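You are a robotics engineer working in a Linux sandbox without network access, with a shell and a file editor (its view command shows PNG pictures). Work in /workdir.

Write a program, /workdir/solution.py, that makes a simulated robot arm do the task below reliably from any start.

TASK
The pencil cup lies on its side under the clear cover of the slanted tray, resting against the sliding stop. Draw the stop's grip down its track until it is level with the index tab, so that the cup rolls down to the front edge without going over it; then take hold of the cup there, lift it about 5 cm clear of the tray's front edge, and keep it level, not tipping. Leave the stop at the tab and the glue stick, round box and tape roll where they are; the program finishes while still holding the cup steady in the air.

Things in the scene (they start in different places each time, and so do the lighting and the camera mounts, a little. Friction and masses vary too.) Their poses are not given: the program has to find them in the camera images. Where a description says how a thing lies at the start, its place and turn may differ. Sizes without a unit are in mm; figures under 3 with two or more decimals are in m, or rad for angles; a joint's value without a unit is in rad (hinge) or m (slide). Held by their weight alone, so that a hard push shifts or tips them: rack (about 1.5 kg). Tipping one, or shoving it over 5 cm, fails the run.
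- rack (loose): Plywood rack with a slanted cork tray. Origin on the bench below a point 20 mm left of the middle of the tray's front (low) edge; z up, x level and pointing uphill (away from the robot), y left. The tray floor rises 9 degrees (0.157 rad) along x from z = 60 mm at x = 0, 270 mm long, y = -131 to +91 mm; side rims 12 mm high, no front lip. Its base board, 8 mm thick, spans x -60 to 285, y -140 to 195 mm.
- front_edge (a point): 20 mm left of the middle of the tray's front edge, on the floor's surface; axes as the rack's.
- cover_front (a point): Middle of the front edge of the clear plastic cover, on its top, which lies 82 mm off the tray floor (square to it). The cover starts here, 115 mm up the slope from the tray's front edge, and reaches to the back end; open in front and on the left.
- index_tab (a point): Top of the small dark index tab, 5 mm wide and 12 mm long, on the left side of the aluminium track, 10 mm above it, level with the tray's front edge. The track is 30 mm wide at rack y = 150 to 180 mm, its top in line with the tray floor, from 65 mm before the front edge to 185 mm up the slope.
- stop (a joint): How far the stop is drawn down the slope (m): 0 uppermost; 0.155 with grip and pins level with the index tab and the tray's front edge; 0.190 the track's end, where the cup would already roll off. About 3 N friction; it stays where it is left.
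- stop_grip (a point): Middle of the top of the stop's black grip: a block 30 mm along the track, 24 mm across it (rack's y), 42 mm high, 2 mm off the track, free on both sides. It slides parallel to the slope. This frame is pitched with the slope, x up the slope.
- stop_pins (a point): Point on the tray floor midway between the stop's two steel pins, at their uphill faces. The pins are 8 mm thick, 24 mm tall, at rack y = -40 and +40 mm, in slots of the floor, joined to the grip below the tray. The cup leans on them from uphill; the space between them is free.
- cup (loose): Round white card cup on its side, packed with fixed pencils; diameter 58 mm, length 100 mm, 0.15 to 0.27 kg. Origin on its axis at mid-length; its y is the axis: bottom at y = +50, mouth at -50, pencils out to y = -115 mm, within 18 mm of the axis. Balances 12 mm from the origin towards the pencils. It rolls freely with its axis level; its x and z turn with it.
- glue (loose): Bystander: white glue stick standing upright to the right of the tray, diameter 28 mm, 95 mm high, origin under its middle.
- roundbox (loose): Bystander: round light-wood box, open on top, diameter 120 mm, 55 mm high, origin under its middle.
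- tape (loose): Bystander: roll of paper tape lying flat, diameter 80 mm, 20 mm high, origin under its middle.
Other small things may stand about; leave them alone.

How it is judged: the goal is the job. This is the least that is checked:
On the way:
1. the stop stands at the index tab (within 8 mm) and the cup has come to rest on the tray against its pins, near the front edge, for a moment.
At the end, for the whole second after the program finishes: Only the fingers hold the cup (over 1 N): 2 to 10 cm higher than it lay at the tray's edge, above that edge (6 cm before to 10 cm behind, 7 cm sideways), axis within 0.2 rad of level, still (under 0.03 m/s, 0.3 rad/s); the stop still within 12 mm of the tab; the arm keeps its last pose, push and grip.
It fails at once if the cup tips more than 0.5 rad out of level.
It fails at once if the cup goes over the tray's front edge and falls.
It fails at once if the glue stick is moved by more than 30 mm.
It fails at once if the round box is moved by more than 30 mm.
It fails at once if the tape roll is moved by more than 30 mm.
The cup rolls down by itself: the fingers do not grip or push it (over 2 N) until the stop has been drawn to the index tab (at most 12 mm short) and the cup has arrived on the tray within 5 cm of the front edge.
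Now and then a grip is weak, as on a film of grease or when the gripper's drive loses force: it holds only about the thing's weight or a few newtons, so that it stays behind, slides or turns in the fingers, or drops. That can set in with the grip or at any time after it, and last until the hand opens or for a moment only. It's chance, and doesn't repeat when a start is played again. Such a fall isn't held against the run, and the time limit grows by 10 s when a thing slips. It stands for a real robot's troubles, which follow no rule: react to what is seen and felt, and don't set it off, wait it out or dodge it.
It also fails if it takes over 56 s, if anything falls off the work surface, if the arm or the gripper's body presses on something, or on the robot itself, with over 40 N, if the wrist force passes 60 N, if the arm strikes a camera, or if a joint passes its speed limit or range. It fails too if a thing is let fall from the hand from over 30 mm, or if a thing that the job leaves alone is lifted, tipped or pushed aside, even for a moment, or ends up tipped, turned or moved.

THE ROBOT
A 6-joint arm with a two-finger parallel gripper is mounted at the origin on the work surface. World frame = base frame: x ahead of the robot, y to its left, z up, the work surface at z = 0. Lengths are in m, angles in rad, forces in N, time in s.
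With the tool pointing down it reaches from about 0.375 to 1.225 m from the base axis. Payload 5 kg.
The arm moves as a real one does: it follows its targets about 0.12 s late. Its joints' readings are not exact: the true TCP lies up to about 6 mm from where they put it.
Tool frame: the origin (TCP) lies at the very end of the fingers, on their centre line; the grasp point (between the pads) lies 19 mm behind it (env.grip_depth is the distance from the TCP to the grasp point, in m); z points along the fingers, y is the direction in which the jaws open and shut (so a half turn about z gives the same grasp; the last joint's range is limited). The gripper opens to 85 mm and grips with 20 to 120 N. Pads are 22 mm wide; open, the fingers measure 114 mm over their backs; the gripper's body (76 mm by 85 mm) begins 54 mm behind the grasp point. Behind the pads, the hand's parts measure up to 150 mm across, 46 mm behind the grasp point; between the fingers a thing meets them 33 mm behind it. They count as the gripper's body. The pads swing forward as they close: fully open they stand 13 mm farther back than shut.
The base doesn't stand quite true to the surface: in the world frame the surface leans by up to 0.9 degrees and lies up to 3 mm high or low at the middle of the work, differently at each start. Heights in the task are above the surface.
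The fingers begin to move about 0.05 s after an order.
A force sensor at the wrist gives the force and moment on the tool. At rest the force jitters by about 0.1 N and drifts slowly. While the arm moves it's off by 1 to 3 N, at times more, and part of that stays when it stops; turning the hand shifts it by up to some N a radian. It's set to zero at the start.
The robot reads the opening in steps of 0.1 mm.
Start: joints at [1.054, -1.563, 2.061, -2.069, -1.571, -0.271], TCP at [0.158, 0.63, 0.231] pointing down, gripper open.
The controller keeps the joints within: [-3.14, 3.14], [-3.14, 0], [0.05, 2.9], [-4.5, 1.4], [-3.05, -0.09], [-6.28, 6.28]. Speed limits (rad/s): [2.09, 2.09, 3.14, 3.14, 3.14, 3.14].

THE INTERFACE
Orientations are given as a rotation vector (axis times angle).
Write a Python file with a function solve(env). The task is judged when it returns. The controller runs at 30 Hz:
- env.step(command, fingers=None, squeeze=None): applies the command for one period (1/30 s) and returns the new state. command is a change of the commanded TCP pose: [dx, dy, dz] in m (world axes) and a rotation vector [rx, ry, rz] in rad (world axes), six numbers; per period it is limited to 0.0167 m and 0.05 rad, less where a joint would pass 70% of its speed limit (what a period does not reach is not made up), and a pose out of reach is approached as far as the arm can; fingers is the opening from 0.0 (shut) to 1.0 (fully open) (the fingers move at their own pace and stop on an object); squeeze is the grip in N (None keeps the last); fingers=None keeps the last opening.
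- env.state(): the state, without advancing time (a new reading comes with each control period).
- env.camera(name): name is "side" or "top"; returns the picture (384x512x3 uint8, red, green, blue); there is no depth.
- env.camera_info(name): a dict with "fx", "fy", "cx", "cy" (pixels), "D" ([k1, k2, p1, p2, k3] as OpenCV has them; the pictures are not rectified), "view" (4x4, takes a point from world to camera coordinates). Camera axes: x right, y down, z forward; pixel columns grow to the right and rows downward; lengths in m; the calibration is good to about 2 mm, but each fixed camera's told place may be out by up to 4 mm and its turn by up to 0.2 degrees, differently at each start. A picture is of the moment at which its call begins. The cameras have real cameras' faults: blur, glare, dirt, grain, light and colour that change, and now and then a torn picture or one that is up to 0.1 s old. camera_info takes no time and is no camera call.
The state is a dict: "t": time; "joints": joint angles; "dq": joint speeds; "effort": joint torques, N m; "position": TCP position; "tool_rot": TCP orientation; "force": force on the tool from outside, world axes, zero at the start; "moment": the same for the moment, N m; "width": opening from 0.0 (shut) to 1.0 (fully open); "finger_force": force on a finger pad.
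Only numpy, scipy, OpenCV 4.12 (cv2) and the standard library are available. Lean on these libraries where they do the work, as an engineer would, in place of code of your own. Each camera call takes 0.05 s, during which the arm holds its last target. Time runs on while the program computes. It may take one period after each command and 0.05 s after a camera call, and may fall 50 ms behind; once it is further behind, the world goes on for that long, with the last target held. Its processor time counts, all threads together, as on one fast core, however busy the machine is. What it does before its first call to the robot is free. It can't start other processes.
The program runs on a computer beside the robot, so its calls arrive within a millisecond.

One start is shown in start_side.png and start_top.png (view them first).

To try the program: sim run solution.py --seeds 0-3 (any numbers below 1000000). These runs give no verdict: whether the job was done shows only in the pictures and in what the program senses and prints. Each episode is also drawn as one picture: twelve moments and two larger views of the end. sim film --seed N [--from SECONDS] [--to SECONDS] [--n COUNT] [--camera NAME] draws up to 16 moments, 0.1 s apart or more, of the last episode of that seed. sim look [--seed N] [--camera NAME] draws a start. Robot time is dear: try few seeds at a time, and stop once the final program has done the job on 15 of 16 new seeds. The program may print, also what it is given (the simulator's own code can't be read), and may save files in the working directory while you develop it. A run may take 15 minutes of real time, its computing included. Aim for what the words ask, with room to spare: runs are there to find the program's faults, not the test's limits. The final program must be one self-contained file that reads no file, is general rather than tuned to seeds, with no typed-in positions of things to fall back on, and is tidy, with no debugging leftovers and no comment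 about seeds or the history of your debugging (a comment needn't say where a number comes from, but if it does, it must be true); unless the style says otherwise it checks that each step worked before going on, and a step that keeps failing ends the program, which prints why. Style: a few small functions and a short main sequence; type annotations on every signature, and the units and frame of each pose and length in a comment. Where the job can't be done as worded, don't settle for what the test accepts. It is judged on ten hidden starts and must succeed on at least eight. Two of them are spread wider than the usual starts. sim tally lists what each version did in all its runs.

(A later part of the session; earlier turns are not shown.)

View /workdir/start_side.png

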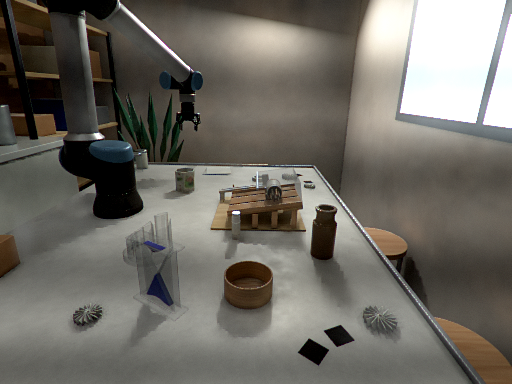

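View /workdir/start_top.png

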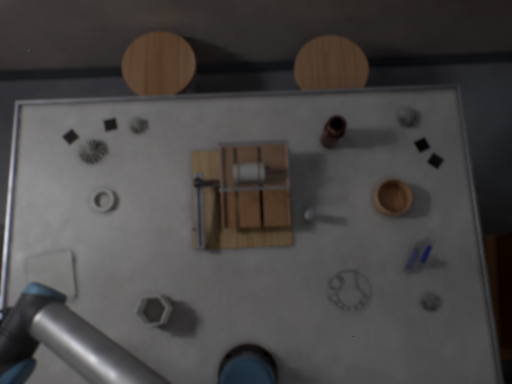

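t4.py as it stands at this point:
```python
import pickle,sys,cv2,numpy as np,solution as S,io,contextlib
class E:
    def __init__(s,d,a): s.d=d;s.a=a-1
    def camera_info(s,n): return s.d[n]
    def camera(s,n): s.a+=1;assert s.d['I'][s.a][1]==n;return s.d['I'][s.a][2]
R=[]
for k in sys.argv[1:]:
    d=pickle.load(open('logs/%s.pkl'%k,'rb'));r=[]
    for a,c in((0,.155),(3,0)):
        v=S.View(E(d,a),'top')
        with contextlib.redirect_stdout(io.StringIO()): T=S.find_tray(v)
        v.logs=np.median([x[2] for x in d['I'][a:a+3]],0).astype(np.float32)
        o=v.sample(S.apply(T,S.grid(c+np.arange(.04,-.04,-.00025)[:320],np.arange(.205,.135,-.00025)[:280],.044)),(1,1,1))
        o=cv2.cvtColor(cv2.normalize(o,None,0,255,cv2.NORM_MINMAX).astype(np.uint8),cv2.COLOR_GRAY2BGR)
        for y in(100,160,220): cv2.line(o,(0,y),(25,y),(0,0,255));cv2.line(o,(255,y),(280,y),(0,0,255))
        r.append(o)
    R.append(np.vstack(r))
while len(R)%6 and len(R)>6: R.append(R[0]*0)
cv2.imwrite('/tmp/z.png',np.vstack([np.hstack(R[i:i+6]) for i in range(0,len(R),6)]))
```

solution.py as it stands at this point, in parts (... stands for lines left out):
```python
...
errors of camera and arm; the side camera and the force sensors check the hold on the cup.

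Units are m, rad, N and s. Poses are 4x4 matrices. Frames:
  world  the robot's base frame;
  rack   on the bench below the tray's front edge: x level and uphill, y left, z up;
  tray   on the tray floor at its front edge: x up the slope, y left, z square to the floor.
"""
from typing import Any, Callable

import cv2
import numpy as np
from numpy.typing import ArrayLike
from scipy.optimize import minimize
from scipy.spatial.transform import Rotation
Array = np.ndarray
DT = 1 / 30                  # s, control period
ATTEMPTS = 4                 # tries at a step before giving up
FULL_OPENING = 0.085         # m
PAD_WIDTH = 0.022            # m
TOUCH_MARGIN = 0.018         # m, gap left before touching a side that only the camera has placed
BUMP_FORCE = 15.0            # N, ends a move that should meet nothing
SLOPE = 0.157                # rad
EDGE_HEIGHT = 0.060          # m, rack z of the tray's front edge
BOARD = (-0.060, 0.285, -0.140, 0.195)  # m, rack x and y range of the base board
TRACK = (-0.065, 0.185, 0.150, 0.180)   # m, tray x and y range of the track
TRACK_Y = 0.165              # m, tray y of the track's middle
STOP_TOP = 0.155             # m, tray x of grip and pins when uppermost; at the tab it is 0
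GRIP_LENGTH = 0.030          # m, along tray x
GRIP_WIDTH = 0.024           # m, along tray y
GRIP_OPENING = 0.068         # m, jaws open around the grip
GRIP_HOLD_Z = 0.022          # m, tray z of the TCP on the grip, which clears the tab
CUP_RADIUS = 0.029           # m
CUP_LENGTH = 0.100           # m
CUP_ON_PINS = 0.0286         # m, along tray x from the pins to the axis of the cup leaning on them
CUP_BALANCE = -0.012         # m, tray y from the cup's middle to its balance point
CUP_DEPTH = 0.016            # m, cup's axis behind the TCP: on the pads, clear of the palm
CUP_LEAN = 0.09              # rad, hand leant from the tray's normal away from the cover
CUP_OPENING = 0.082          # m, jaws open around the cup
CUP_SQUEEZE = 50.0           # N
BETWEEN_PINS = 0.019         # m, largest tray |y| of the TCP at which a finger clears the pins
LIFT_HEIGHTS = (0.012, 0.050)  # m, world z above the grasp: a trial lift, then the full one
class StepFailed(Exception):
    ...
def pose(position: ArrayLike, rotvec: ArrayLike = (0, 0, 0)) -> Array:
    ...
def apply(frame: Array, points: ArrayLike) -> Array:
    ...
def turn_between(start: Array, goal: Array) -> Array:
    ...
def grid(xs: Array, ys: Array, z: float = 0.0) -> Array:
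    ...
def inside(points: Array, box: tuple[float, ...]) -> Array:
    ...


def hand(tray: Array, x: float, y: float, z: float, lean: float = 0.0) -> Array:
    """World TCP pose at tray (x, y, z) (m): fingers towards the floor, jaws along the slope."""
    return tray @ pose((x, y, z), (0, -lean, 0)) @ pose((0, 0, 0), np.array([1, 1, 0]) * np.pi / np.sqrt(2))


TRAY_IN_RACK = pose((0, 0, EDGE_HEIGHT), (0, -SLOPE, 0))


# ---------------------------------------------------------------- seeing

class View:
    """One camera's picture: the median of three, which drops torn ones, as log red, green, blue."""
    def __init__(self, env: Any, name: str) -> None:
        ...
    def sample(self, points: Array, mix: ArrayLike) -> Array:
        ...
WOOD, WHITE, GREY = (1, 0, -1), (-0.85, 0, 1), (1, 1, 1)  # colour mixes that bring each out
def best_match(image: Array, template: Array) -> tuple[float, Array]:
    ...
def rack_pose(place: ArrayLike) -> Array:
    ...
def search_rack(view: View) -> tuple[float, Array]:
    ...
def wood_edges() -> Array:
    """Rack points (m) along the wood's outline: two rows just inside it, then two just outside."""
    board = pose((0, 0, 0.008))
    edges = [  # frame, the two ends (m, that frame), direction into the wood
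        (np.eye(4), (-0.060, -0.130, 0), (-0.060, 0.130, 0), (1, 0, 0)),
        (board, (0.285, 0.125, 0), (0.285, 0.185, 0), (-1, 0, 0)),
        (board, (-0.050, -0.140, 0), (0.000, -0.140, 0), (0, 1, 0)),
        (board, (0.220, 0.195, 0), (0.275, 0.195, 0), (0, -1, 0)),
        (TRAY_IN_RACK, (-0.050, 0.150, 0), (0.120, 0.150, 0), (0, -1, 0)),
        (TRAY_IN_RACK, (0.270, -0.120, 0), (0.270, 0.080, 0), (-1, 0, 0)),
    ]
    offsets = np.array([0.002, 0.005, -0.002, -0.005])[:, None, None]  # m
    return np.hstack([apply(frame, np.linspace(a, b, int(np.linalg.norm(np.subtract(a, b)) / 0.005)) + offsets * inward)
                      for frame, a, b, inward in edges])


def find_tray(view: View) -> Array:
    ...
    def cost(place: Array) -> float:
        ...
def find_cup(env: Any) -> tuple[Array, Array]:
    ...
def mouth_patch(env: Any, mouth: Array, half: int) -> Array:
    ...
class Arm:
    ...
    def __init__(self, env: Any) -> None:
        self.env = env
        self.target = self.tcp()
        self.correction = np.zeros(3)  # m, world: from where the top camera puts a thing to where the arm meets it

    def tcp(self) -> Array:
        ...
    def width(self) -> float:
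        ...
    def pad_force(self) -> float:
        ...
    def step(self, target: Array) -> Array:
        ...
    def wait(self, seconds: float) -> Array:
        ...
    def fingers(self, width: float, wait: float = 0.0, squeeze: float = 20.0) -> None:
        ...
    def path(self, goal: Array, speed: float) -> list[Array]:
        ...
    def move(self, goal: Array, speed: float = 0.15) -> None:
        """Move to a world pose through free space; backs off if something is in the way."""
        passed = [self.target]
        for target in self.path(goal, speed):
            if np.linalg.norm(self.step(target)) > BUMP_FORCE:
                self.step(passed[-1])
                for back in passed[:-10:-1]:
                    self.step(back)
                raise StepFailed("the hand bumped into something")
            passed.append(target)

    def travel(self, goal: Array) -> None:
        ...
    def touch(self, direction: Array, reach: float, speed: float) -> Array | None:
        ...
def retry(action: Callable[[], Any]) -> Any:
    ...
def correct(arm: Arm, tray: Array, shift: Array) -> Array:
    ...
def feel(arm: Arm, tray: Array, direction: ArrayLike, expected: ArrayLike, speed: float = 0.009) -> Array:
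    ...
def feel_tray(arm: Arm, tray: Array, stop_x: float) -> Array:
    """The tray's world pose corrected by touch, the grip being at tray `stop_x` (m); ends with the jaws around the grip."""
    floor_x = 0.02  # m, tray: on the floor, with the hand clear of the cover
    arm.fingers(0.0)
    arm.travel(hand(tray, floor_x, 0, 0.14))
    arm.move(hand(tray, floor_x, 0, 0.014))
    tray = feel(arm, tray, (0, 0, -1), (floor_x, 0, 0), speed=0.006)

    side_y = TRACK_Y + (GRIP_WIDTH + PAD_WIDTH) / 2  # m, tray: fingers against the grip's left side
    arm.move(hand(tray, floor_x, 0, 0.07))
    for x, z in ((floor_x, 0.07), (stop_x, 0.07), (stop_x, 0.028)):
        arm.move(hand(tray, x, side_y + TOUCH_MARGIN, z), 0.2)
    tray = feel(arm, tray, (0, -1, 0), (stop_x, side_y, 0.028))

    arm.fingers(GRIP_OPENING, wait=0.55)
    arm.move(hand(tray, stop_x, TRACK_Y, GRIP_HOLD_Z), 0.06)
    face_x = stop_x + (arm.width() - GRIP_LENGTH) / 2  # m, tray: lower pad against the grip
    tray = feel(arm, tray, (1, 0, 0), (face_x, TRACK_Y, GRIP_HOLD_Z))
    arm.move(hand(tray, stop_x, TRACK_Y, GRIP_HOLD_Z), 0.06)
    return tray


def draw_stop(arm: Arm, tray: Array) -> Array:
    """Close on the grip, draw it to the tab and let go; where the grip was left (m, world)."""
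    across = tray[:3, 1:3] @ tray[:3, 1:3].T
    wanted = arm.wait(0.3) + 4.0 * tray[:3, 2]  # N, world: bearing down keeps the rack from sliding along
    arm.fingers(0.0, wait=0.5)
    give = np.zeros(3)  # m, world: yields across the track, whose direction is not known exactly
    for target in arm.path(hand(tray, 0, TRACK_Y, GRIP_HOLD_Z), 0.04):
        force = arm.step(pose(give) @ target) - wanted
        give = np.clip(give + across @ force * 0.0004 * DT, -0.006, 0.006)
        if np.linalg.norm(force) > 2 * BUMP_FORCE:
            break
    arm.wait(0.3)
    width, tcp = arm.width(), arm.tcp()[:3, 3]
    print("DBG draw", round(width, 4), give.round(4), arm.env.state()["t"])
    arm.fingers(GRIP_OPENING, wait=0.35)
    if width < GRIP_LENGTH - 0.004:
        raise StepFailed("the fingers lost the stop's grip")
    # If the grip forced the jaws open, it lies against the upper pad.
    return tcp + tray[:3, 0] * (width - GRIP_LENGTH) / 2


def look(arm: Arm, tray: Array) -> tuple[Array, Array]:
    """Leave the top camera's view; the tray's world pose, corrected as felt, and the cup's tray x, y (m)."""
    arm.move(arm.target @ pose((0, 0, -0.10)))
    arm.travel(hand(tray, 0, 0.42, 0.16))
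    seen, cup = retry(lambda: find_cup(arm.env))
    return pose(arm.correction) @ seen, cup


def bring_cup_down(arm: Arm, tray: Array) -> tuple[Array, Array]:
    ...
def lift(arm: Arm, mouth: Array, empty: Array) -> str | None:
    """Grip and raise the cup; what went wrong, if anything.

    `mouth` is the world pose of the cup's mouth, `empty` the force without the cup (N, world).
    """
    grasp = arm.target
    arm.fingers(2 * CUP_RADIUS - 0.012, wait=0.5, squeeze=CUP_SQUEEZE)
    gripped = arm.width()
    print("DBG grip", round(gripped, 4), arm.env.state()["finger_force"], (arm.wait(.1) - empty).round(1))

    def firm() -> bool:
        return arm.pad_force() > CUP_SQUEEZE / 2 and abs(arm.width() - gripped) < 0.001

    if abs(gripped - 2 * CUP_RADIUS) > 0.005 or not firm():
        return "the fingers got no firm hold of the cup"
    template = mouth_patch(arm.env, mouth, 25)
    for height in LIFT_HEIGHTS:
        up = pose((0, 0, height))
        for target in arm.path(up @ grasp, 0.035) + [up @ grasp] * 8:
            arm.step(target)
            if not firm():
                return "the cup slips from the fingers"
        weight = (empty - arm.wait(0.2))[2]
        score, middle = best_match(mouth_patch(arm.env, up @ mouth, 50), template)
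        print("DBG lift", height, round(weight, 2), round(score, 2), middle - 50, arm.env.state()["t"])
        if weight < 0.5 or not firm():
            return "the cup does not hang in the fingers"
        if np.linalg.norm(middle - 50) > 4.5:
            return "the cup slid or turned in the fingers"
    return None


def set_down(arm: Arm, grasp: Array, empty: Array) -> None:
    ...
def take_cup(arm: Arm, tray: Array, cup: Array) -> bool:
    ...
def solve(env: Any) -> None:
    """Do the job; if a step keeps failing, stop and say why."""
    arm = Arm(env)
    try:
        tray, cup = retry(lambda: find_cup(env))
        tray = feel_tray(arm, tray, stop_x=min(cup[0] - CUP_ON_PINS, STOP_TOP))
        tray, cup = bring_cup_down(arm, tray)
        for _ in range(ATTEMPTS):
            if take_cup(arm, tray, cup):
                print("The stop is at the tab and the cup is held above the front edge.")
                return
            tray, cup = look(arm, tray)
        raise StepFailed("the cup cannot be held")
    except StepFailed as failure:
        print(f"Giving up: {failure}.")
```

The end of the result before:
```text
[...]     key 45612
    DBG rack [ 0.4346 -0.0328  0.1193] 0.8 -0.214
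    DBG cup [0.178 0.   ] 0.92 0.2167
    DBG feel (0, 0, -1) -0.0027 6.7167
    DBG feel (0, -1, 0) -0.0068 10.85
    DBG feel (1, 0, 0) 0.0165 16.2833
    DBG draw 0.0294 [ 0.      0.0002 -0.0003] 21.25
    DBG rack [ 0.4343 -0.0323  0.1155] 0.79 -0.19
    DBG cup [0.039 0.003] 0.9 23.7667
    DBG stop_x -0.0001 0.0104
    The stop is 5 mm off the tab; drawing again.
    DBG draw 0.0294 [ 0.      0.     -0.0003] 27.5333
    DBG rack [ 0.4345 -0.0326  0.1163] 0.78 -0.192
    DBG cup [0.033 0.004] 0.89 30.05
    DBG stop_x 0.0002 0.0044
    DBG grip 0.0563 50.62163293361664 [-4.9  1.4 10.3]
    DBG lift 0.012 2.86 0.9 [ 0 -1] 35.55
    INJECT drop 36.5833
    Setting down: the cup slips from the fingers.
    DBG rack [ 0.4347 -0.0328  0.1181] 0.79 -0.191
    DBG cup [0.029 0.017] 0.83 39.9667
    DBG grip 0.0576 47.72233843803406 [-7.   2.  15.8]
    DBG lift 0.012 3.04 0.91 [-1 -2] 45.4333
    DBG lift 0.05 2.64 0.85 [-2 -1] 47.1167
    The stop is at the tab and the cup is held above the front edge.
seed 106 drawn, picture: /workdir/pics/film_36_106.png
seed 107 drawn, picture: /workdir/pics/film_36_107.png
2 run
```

```bash
cd /workdir; sed -i '/DBG/d' solution.py; cat > ed.py <<'E'
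s=open('solution.py').read()
def rep(a,b):
    global s
    assert a in s,a; s=s.replace(a,b)
rep("    arm.fingers(GRIP_OPENING, wait=0.35)","    arm.fingers(max(GRIP_OPENING, width), wait=0.35)")
rep("        self.correction = np.zeros(3)  # m, world: from where the top camera puts a thing to where the arm meets it","        self.correction = np.zeros(3)  # m, world: from a thing's place as seen to its place as felt")
rep('''"""The tray's world pose corrected by touch, the grip being at tray `stop_x` (m); ends with the jaws around the grip."""''','''"""The tray's world pose, corrected by touching its floor and two faces of the grip.

    The grip stands at tray x = `stop_x` (m). Ends with the jaws open around it.
    """''')
rep('''    return np.hstack([apply(frame, np.linspace(a, b, int(np.linalg.norm(np.subtract(a, b)) / 0.005)) + offsets * inward)
                      for frame, a, b, inward in edges])''','''    return np.hstack([apply(frame, np.linspace(a, b, int(math.dist(a, b) / 0.005)) + offsets * inward)
                      for frame, a, b, inward in edges])''')
rep("from typing import Any","import math\nfrom typing import Any")
rep("    board = pose((0, 0, 0.008))\n","    bench, board = np.eye(4), pose((0, 0, 0.008))  # rack poses of the base board's underside and top\n")
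rep("(np.eye(4), (-0.060","(bench, (-0.060")
rep("TRAY_IN_RACK = pose((0, 0, EDGE_HEIGHT), (0, -SLOPE, 0))","TRAY_IN_RACK = pose((0, 0, EDGE_HEIGHT), (0, -SLOPE, 0))  # the tray's pose in the rack frame")
rep('''    return tray @ pose((x, y, z), (0, -lean, 0)) @ pose((0, 0, 0), np.array([1, 1, 0]) * np.pi / np.sqrt(2))''','''    half_turn = np.array([1, 1, 0]) * np.pi / np.sqrt(2)
    return tray @ pose((x, y, z), (0, -lean, 0)) @ pose((0, 0, 0), half_turn)''')
rep("    arm.travel(hand(tray, 0, 0.42, 0.16))","    arm.travel(hand(tray, 0, 0.42, 0.16))  # far enough left that the forearm hides nothing")
rep("        weight = (empty - arm.wait(0.2))[2]\n","        weight = (empty - arm.wait(0.2))[2]  # N\n")
rep("        score, middle = best_match(mouth_patch(arm.env, up @ mouth, 50), template)\n","        _, middle = best_match(mouth_patch(arm.env, up @ mouth, 50), template)\n        strayed = np.linalg.norm(middle - 50) * 0.001  # m, of the mouth from where the hand should have taken it\n")
rep("np.linalg.norm(middle - 50) > 4.5","strayed > 0.0045")
rep("    width, tcp = arm.width(), arm.tcp()[:3, 3]\n","    width, tcp = arm.width(), arm.tcp()[:3, 3]  # m; m, world\n")
rep("    gripped = arm.width()\n","    gripped = arm.width()  # m\n")
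rep('''    """Do the job; if a step keeps failing, stop and say why."""''','''    """Do the job; if a step keeps failing, stop and say why. `tray` is a world pose, `cup` tray x, y (m)."""''')
rep("                self.step(passed[-1])\n                for back in passed[:-10:-1]:","                for back in passed[:-10:-1]:")
open('solution.py','w').write(s)
E
python3 ed.py; awk 'length>120{print FILENAME": "FNR}' solution.py; sed -n '170,$p' solution.py; python3 t4.py 38868 57789 28822 24284 32163 30745
```

View /tmp/z.png

```text
        return float(np.mean(wood[2:] - wood[:2]))

    simplex = np.vstack([start, start + np.diag([0.008, 0.008, 0.03])])
    fit = minimize(cost, start, method="Nelder-Mead", options={"initial_simplex": simplex, "xatol": 1e-4})
    if score < 0.5 or fit.fun > -0.06:
        raise StepFailed("the rack is not to be seen")
    return rack_pose(fit.x) @ TRAY_IN_RACK


def find_cup(env: Any) -> tuple[Array, Array]:
    """World pose of the tray as the top camera sees it, and tray x, y (m) of the cup's middle."""
    view = View(env, "top")
    tray = find_tray(view)
    cell = 0.001  # m
    floor = grid(np.arange(-0.05, 0.26, cell), np.arange(-0.11, 0.11, cell), CUP_RADIUS)  # m, tray
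    outline = (-CUP_RADIUS, CUP_RADIUS, -CUP_LENGTH / 2, CUP_LENGTH / 2)
    shape = inside(grid(np.arange(-41, 42) * cell, np.arange(-62, 63) * cell), outline).astype(np.float32)
    score, (row, column) = best_match(view.sample(apply(tray, floor), WHITE), cv2.GaussianBlur(shape, (0, 0), 3))
    if score < 0.6:
        raise StepFailed("the cup is not to be seen on the tray")
    return tray, floor[row, column, :2]


def mouth_patch(env: Any, mouth: Array, half: int) -> Array:
    """Side view of the xy plane of a world pose, in 1 mm cells, `half` cells to each side."""
    span = np.arange(-half, half + 1) * 0.001
    return View(env, "side").sample(apply(mouth, grid(span, span)), GREY)


# ---------------------------------------------------------------- moving

class Arm:
    """The robot, with the world TCP pose last commanded and what touch has taught it about the camera."""

    def __init__(self, env: Any) -> None:
        self.env = env
        self.target = self.tcp()
        self.correction = np.zeros(3)  # m, world: from a thing's place as seen to its place as felt

    def tcp(self) -> Array:
        """Measured world TCP pose."""
        state = self.env.state()
        return pose(state["position"], state["tool_rot"])

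    def width(self) -> float:
        """Opening of the jaws (m)."""
        return self.env.state()["width"] * FULL_OPENING

    def pad_force(self) -> float:
        """Force on a finger pad (N)."""
        return self.env.state()["finger_force"]

    def step(self, target: Array) -> Array:
        """Command a world TCP pose for one period; returns the force on the tool (N, world)."""
        command = np.r_[target[:3, 3] - self.target[:3, 3], turn_between(self.target, target)]
        self.target = target
        return np.asarray(self.env.step(command)["force"])

    def wait(self, seconds: float) -> Array:
        """Stand still; returns the mean force of the last four periods (N, world)."""
        return np.mean([self.step(self.target) for _ in range(round(seconds / DT))][-4:], axis=0)

    def fingers(self, width: float, wait: float = 0.0, squeeze: float = 20.0) -> None:
        """Order an opening (m) with a grip (N), and give the fingers `wait` (s) to get there."""
        self.env.step(np.zeros(6), fingers=width / FULL_OPENING, squeeze=squeeze)
        if wait:
            self.wait(wait)

    def path(self, goal: Array, speed: float) -> list[Array]:
        """World poses, one a period, on a smooth straight line to `goal` at a mean speed (m/s)."""
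        start = self.target[:3, 3]
        shift, turn = goal[:3, 3] - start, turn_between(self.target, goal)
        seconds = max(np.linalg.norm(shift) / speed, np.linalg.norm(turn) / 0.6, 0.35)
        shares = (1 - np.cos(np.linspace(0, np.pi, int(seconds / DT) + 1)[1:])) / 2
        return [pose(start + share * shift, share * turn) @ pose(-start) @ self.target for share in shares]

    def move(self, goal: Array, speed: float = 0.15) -> None:
        """Move to a world pose through free space; backs off if something is in the way."""
        passed = [self.target]
        for target in self.path(goal, speed):
            if np.linalg.norm(self.step(target)) > BUMP_FORCE:
                for back in passed[:-10:-1]:
                    self.step(back)
                raise StepFailed("the hand bumped into something")
            passed.append(target)

    def travel(self, goal: Array) -> None:
        """Move quickly to a world pose, making up what the joints' speed limits held back."""
        for _ in range(ATTEMPTS):
            self.move(goal, 0.24)
            self.wait(0.27)
            tcp = self.tcp()
            if np.linalg.norm(tcp[:3, 3] - goal[:3, 3]) < 0.001 and np.linalg.norm(turn_between(tcp, goal)) < 0.005:
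                return
            self.wait(0.2)
            self.target = self.tcp()
        raise StepFailed("the arm does not reach its goal")

    def touch(self, direction: Array, reach: float, speed: float) -> Array | None:
        """Creep (m/s) along a world direction; the TCP (m, world) at first contact, if within reach (m)."""
        rest = self.wait(0.27)
        pad = self.pad_force()
        for _ in range(int(reach / (speed * DT))):
            resistance = (rest - self.step(pose(direction * speed * DT) @ self.target)) @ direction
            if resistance > 4.0 or self.pad_force() > pad + 0.4:
                contact = self.tcp()[:3, 3]
                self.step(pose(-0.002 * direction) @ self.target)
                self.wait(0.1)
                return contact
        return None


# ---------------------------------------------------------------- the job

def retry(action: Callable[[], Any]) -> Any:
    """Result of an action that is safe to repeat when it fails."""
    for _ in range(ATTEMPTS - 1):
        try:
            return action()
        except StepFailed as failure:
            print(f"Trying again: {failure}.")
    return action()


def correct(arm: Arm, tray: Array, shift: Array) -> Array:
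    """The tray's world pose moved by `shift` (m, world), which is kept for later looks."""
    arm.correction += shift
    return pose(shift) @ tray


def feel(arm: Arm, tray: Array, direction: ArrayLike, expected: ArrayLike, speed: float = 0.009) -> Array:
    """Touch along a tray axis; the tray's world pose, shifted so that the TCP was at `expected` (m, tray)."""
    along = tray[:3, :3] @ direction
    surface = apply(tray, expected)
    contact = arm.touch(along, (surface - arm.target[:3, 3]) @ along + 1.5 * TOUCH_MARGIN, speed)
    if contact is None:
        raise StepFailed("the fingers did not meet the rack where it was seen")
    return correct(arm, tray, along * ((contact - surface) @ along))


def feel_tray(arm: Arm, tray: Array, stop_x: float) -> Array:
    """The tray's world pose, corrected by touching its floor and two faces of the grip.

    The grip stands at tray x = `stop_x` (m). Ends with the jaws open around it.
    """
    floor_x = 0.02  # m, tray: on the floor, with the hand clear of the cover
    arm.fingers(0.0)
    arm.travel(hand(tray, floor_x, 0, 0.14))
    arm.move(hand(tray, floor_x, 0, 0.014))
    tray = feel(arm, tray, (0, 0, -1), (floor_x, 0, 0), speed=0.006)

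    side_y = TRACK_Y + (GRIP_WIDTH + PAD_WIDTH) / 2  # m, tray: fingers against the grip's left side
    arm.move(hand(tray, floor_x, 0, 0.07))
    for x, z in ((floor_x, 0.07), (stop_x, 0.07), (stop_x, 0.028)):
        arm.move(hand(tray, x, side_y + TOUCH_MARGIN, z), 0.2)
    tray = feel(arm, tray, (0, -1, 0), (stop_x, side_y, 0.028))

    arm.fingers(GRIP_OPENING, wait=0.55)
    arm.move(hand(tray, stop_x, TRACK_Y, GRIP_HOLD_Z), 0.06)
    face_x = stop_x + (arm.width() - GRIP_LENGTH) / 2  # m, tray: lower pad against the grip
    tray = feel(arm, tray, (1, 0, 0), (face_x, TRACK_Y, GRIP_HOLD_Z))
    arm.move(hand(tray, stop_x, TRACK_Y, GRIP_HOLD_Z), 0.06)
    return tray


def draw_stop(arm: Arm, tray: Array) -> Array:
    """Close on the grip, draw it to the tab and let go; where the grip was left (m, world)."""
    across = tray[:3, 1:3] @ tray[:3, 1:3].T
    wanted = arm.wait(0.3) + 4.0 * tray[:3, 2]  # N, world: bearing down keeps the rack from sliding along
    arm.fingers(0.0, wait=0.5)
    give = np.zeros(3)  # m, world: yields across the track, whose direction is not known exactly
    for target in arm.path(hand(tray, 0, TRACK_Y, GRIP_HOLD_Z), 0.04):
        force = arm.step(pose(give) @ target) - wanted
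        give = np.clip(give + across @ force * 0.0004 * DT, -0.006, 0.006)
        if np.linalg.norm(force) > 2 * BUMP_FORCE:
            break
    arm.wait(0.3)
    width, tcp = arm.width(), arm.tcp()[:3, 3]  # m; m, world
    arm.fingers(max(GRIP_OPENING, width), wait=0.35)
    if width < GRIP_LENGTH - 0.004:
        raise StepFailed("the fingers lost the stop's grip")
    # If the grip forced the jaws open, it lies against the upper pad.
    return tcp + tray[:3, 0] * (width - GRIP_LENGTH) / 2


def look(arm: Arm, tray: Array) -> tuple[Array, Array]:
    """Leave the top camera's view; the tray's world pose, corrected as felt, and the cup's tray x, y (m)."""
    arm.move(arm.target @ pose((0, 0, -0.10)))
    arm.travel(hand(tray, 0, 0.42, 0.16))  # far enough left that the forearm hides nothing
    seen, cup = retry(lambda: find_cup(arm.env))
    return pose(arm.correction) @ seen, cup


def bring_cup_down(arm: Arm, tray: Array) -> tuple[Array, Array]:
    """Draw the stop until it is level with the tab; the tray's world pose and the cup's tray x, y (m)."""
    for _ in range(ATTEMPTS):
        grip = draw_stop(arm, tray)
        tray, cup = look(arm, tray)
        felt_x, seen_x = apply(np.linalg.inv(tray), grip)[0], cup[0] - CUP_ON_PINS  # m, tray x of the stop
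        if abs(felt_x - seen_x) > 0.015:
            raise StepFailed("the cup did not follow the stop")
        stop_x = (felt_x + seen_x) / 2
        if abs(stop_x) < 0.0035:
            return tray, cup
        print(f"The stop is {stop_x * 1000:.0f} mm off the tab; drawing again.")
        tray = correct(arm, tray, tray[:3, 0] * (felt_x - stop_x))
        arm.travel(hand(tray, stop_x, TRACK_Y, 0.10))
        arm.move(hand(tray, stop_x, TRACK_Y, GRIP_HOLD_Z), 0.08)
    raise StepFailed("the stop does not come to the tab")


def lift(arm: Arm, mouth: Array, empty: Array) -> str | None:
    """Grip and raise the cup; what went wrong, if anything.

    `mouth` is the world pose of the cup's mouth, `empty` the force without the cup (N, world).
    """
    grasp = arm.target
    arm.fingers(2 * CUP_RADIUS - 0.012, wait=0.5, squeeze=CUP_SQUEEZE)
    gripped = arm.width()  # m

    def firm() -> bool:
        return arm.pad_force() > CUP_SQUEEZE / 2 and abs(arm.width() - gripped) < 0.001

    if abs(gripped - 2 * CUP_RADIUS) > 0.005 or not firm():
        return "the fingers got no firm hold of the cup"
    template = mouth_patch(arm.env, mouth, 25)
    for height in LIFT_HEIGHTS:
        up = pose((0, 0, height))
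        for target in arm.path(up @ grasp, 0.035) + [up @ grasp] * 8:
            arm.step(target)
            if not firm():
                return "the cup slips from the fingers"
        weight = (empty - arm.wait(0.2))[2]  # N
        _, middle = best_match(mouth_patch(arm.env, up @ mouth, 50), template)
        strayed = np.linalg.norm(middle - 50) * 0.001  # m, of the mouth from where the hand should have taken it
        if weight < 0.5 or not firm():
            return "the cup does not hang in the fingers"
        if strayed > 0.0045:
            return "the cup slid or turned in the fingers"
    return None


def set_down(arm: Arm, grasp: Array, empty: Array) -> None:
    """Lower the cup until the tray bears it or it has left the fingers, and open them.

    `grasp` is the world TCP pose at which it was taken, `empty` the force without it (N, world).
    """
    while (height := arm.target[2, 3] - grasp[2, 3]) > 0 and arm.pad_force() > 0.5:
        speed = 0.035 if height > 0.022 else 0.012  # m/s; slow where a cup that slid meets the tray
        if (arm.step(pose((0, 0, -min(speed * DT, height))) @ arm.target) - empty)[2] > 3.0:
            break
    arm.fingers(CUP_OPENING, wait=0.4)


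def take_cup(arm: Arm, tray: Array, cup: Array) -> bool:
    """Take the cup at tray x, y (m) at its balance point and hold it up; if it slips, set it down again."""
    if abs(cup[0] - CUP_ON_PINS) > 0.012:
        print("The cup does not lie against the pins.")
        return False
    grasp_y = np.clip(cup[1] + CUP_BALANCE, -BETWEEN_PINS, BETWEEN_PINS)  # m, tray
    grasp = hand(tray, CUP_ON_PINS, grasp_y, CUP_RADIUS, CUP_LEAN) @ pose((0, 0, CUP_DEPTH))  # world
    # World pose of the pencils' cross-section just outside the mouth, z along the cup's axis.
    mouth = tray @ pose((CUP_ON_PINS, cup[1] - CUP_LENGTH / 2 - 0.01, CUP_RADIUS + 0.004), (np.pi / 2, 0, 0))
    arm.fingers(CUP_OPENING)
    arm.travel(grasp @ pose((0, 0, -0.11)))
    arm.move(grasp, 0.08)
    empty = arm.wait(0.35)
    trouble = lift(arm, mouth, empty)
    if trouble:
        print(f"Setting down: {trouble}.")
        set_down(arm, grasp, empty)
    return not trouble


def solve(env: Any) -> None:
    """Do the job; if a step keeps failing, stop and say why. `tray` is a world pose, `cup` tray x, y (m)."""
    arm = Arm(env)
    try:
        tray, cup = retry(lambda: find_cup(env))
        tray = feel_tray(arm, tray, stop_x=min(cup[0] - CUP_ON_PINS, STOP_TOP))
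        tray, cup = bring_cup_down(arm, tray)
        for _ in range(ATTEMPTS):
            if take_cup(arm, tray, cup):
                print("The stop is at the tab and the cup is held above the front edge.")
                return
            tray, cup = look(arm, tray)
        raise StepFailed("the cup cannot be held")
    except StepFailed as failure:
        print(f"Giving up: {failure}.")
```

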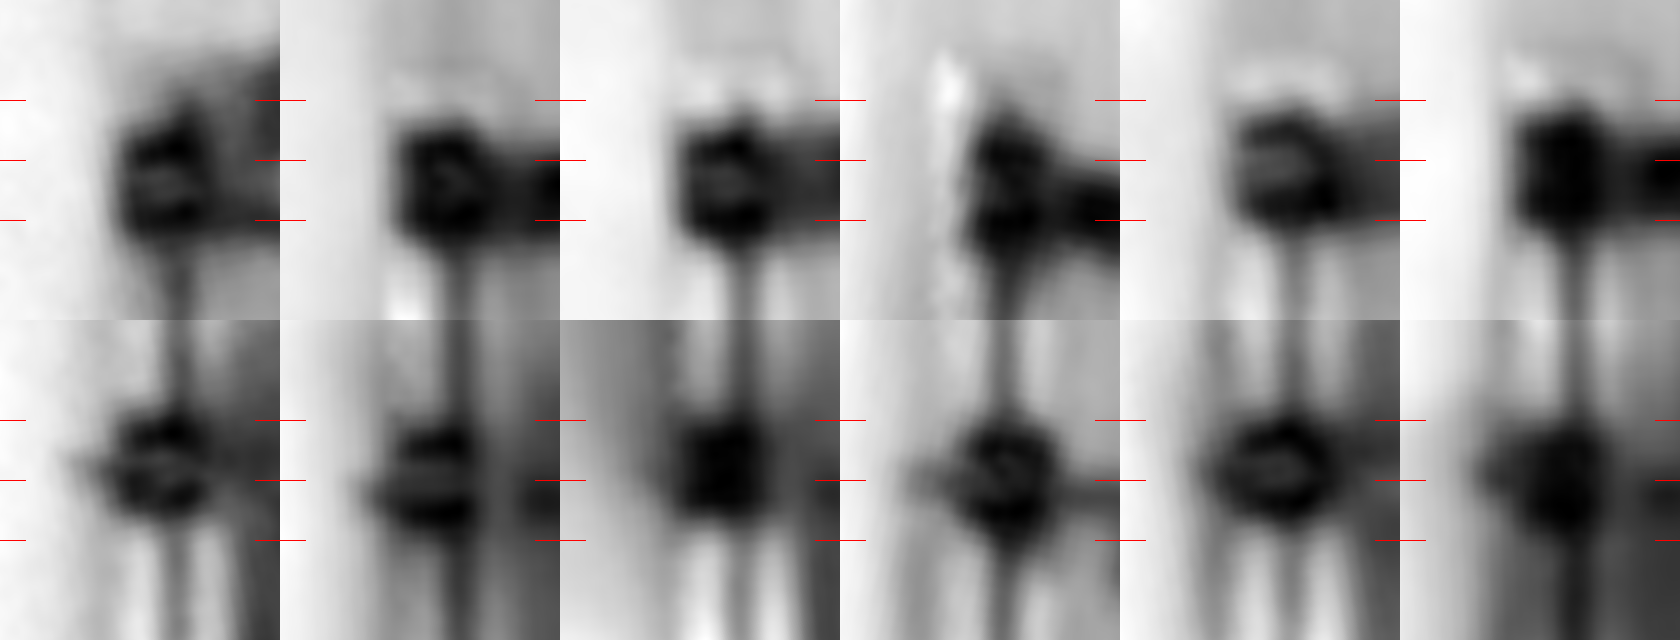

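```bash
cd /workdir; sim run solution.py --seeds 2000-2007
```

```text
seed 2000: ran (31.28 s, 0.1 s of it while the program computed)
  peaks (forces smoothed over 0.04 s; joint_speed as a share of its limit): {'wrist_N': 8.42, 'joint_speed': 0.45}
  printed:
    The stop is at the tab and the cup is held above the front edge.
seed 2001: ran (32.07 s, 0.08 s of it while the program computed)
  peaks (forces smoothed over 0.04 s; joint_speed as a share of its limit): {'wrist_N': 12.35, 'joint_speed': 0.46}
  printed:
    The stop is at the tab and the cup is held above the front edge.
seed 2002: ran (31.45 s, 0.1 s of it while the program computed)
  peaks (forces smoothed over 0.04 s; joint_speed as a share of its limit): {'wrist_N': 13.36, 'joint_speed': 0.4}
  printed:
    The stop is at the tab and the cup is held above the front edge.
seed 2003: ran (32.69 s, 0.14 s of it while the program computed)
  peaks (forces smoothed over 0.04 s; joint_speed as a share of its limit): {'wrist_N': 12.67, 'joint_speed': 0.5}
  printed:
    The stop is at the tab and the cup is held above the front edge.
seed 2004: ran (31.49 s, 0.07 s of it while the program computed)
  peaks (forces smoothed over 0.04 s; joint_speed as a share of its limit): {'wrist_N': 10.21, 'joint_speed': 0.47}
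  printed:
    The stop is at the tab and the cup is held above the front edge.
seed 2005: ran (32.76 s, 0.07 s of it while the program computed)
  peaks (forces smoothed over 0.04 s; joint_speed as a share of its limit): {'wrist_N': 11.55, 'joint_speed': 0.52}
  printed:
    The stop is at the tab and the cup is held above the front edge.
seed 2006: ran (30.96 s, 0.07 s of it while the program computed)
  peaks (forces smoothed over 0.04 s; joint_speed as a share of its limit): {'wrist_N': 9.82, 'joint_speed': 0.44}
  printed:
    The stop is at the tab and the cup is held above the front edge.
seed 2007: ran (32.17 s, 0.08 s of it while the program computed)
  peaks (forces smoothed over 0.04 s; joint_speed as a share of its limit): {'wrist_N': 8.82, 'joint_speed': 0.5}
  printed:
    The stop is at the tab and the cup is held above the front edge.
seed 2000 drawn, picture: /workdir/pics/film_44_2000.png
seed 2001 drawn, picture: /workdir/pics/film_44_2001.png
seed 2002 drawn, picture: /workdir/pics/film_44_2002.png
seed 2003 drawn, picture: /workdir/pics/film_44_2003.png
seed 2004 drawn, picture: /workdir/pics/film_44_2004.png
seed 2005 drawn, picture: /workdir/pics/film_44_2005.png
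seed 2006 drawn, picture: /workdir/pics/film_44_2006.png
seed 2007 drawn, picture: /workdir/pics/film_44_2007.png
8 run
```

```bash
cd /workdir; sim run solution.py --seeds 2008-2015; python3 -c "
import cv2,glob,numpy as np
A=[]
for k in range(2000,2016):
    im=cv2.imread(sorted(glob.glob('pics/film_*_%d.png'%k))[-1]);a=cv2.resize(im[820:980,810:1010],(480,384),interpolation=cv2.INTER_CUBIC);cv2.putText(a,str(k),(5,20),0,.7,(0,255,255),2);A.append(a)
cv2.imwrite('/tmp/z.png',np.vstack([np.hstack(A[i:i+4]) for i in range(0,16,4)]))"; sim tally
```

View /tmp/z.png

```text
seed 2008: ran (31.19 s, 0.11 s of it while the program computed)
  peaks (forces smoothed over 0.04 s; joint_speed as a share of its limit): {'wrist_N': 14.71, 'joint_speed': 0.4}
  printed:
    The stop is at the tab and the cup is held above the front edge.
seed 2009: ran (31.97 s, 0.12 s of it while the program computed)
  peaks (forces smoothed over 0.04 s; joint_speed as a share of its limit): {'wrist_N': 12.35, 'joint_speed': 0.44}
  printed:
    The stop is at the tab and the cup is held above the front edge.
seed 2010: ran (33.02 s, 0.07 s of it while the program computed)
  peaks (forces smoothed over 0.04 s; joint_speed as a share of its limit): {'wrist_N': 12.91, 'joint_speed': 0.48}
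  printed:
    The stop is at the tab and the cup is held above the front edge.
seed 2011: ran (32.19 s, 0.14 s of it while the program computed)
  peaks (forces smoothed over 0.04 s; joint_speed as a share of its limit): {'wrist_N': 14.4, 'joint_speed': 0.61}
  printed:
    The stop is at the tab and the cup is held above the front edge.
seed 2012: ran (32.24 s, 0.06 s of it while the program computed)
  peaks (forces smoothed over 0.04 s; joint_speed as a share of its limit): {'wrist_N': 14.19, 'joint_speed': 0.46}
  printed:
    The stop is at the tab and the cup is held above the front edge.
seed 2013: ran (30.38 s, 0.07 s of it while the program computed)
  peaks (forces smoothed over 0.04 s; joint_speed as a share of its limit): {'wrist_N': 12.82, 'joint_speed': 0.54}
  printed:
    The stop is at the tab and the cup is held above the front edge.
seed 2014: ran (32.11 s, 0.06 s of it while the program computed)
  peaks (forces smoothed over 0.04 s; joint_speed as a share of its limit): {'wrist_N': 10.4, 'joint_speed': 0.43}
  printed:
    The stop is at the tab and the cup is held above the front edge.
seed 2015: ran (31.54 s, 0.06 s of it while the program computed)
  peaks (forces smoothed over 0.04 s; joint_speed as a share of its limit): {'wrist_N': 13.8, 'joint_speed': 0.54}
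  printed:
    The stop is at the tab and the cup is held above the front edge.
seed 2008 drawn, picture: /workdir/pics/film_52_2008.png
seed 2009 drawn, picture: /workdir/pics/film_52_2009.png
seed 2010 drawn, picture: /workdir/pics/film_52_2010.png
seed 2011 drawn, picture: /workdir/pics/film_52_2011.png
seed 2012 drawn, picture: /workdir/pics/film_52_2012.png
seed 2013 drawn, picture: /workdir/pics/film_52_2013.png
seed 2014 drawn, picture: /workdir/pics/film_52_2014.png
seed 2015 drawn, picture: /workdir/pics/film_52_2015.png
8 run
version 1, collect.py: 16 runs, on seeds 0-15; peak wrist force 0 N, highest fall 0 mm, largest shift of a thing to be left alone 0 mm
version 2, dev.py: 2 runs, on seeds 0-1; peak wrist force 22 N, highest fall 0 mm, largest shift of a thing to be left alone 0 mm
version 3, dev.py: 4 runs, on seeds 2-5; peak wrist force 19 N, highest fall 0 mm, largest shift of a thing to be left alone 0 mm
version 4, dev.py: 4 runs, on seeds 2-5; peak wrist force 16 N, highest fall 0 mm, largest shift of a thing to be left alone 0 mm
version 5, dev.py: 6 runs, on seeds 100-105; peak wrist force 15 N, highest fall 0 mm, largest shift of a thing to be left alone 0 mm
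version 6, dev2.py: 2 runs, on seeds 106-107; peak wrist force 14 N, highest fall 24 mm, largest shift of a thing to be left alone 0 mm
version 7, dev2.py: 2 runs, on seeds 106-107; peak wrist force 18 N, highest fall 25 mm, largest shift of a thing to be left alone 0 mm
version 8, solution.py as it stands: 16 runs, on seeds 2000-2015; peak wrist force 15 N, highest fall 0 mm, largest shift of a thing to be left alone 0 mm
```

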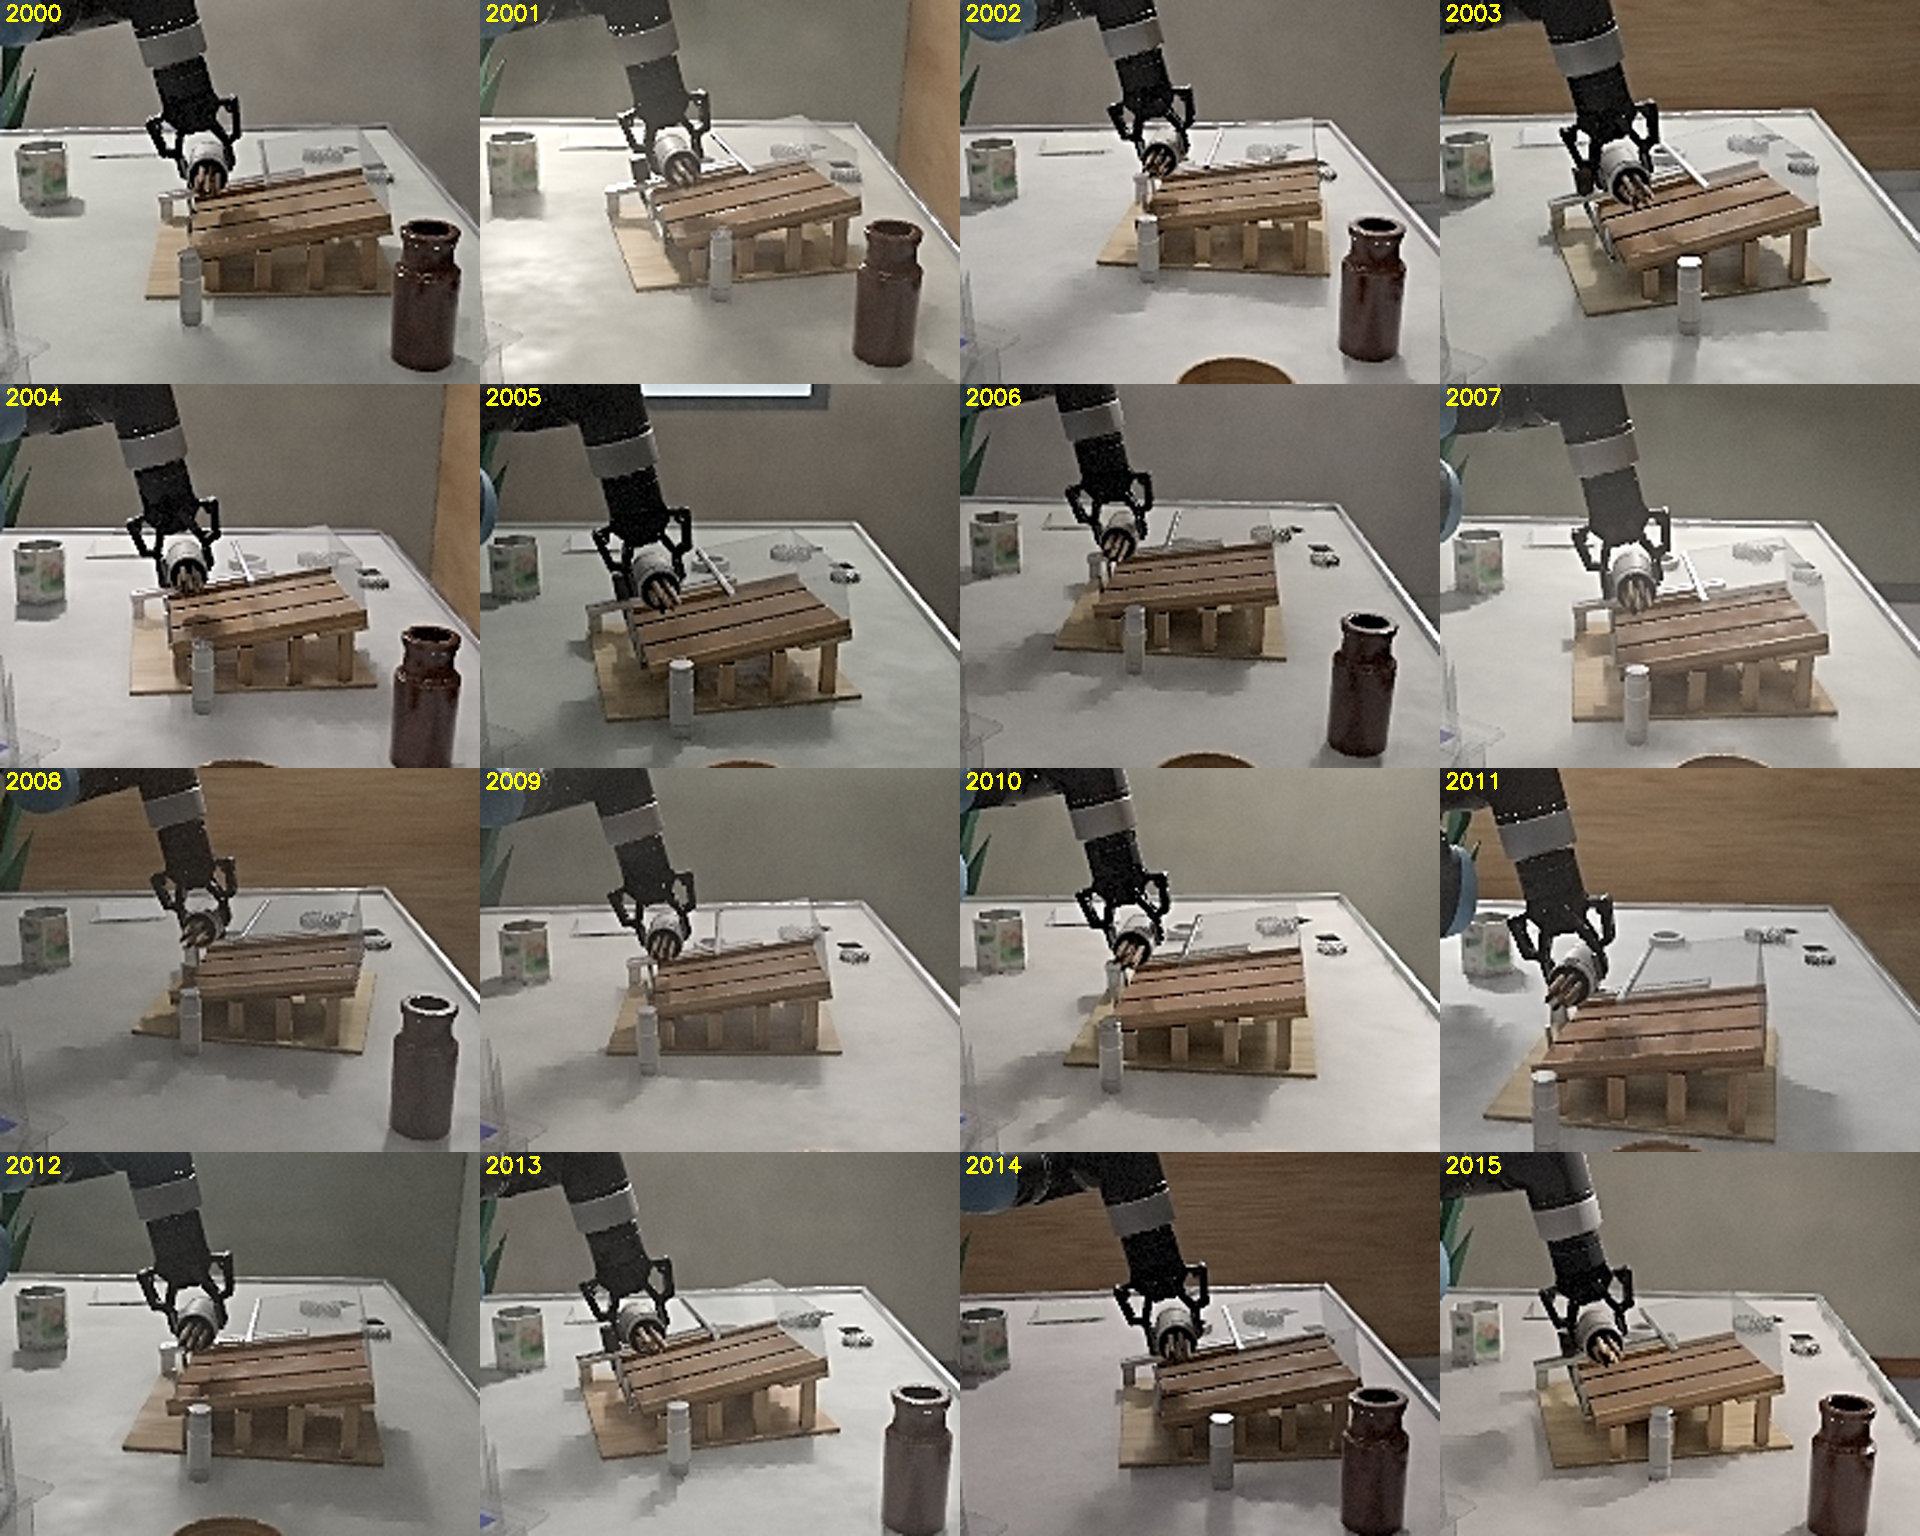

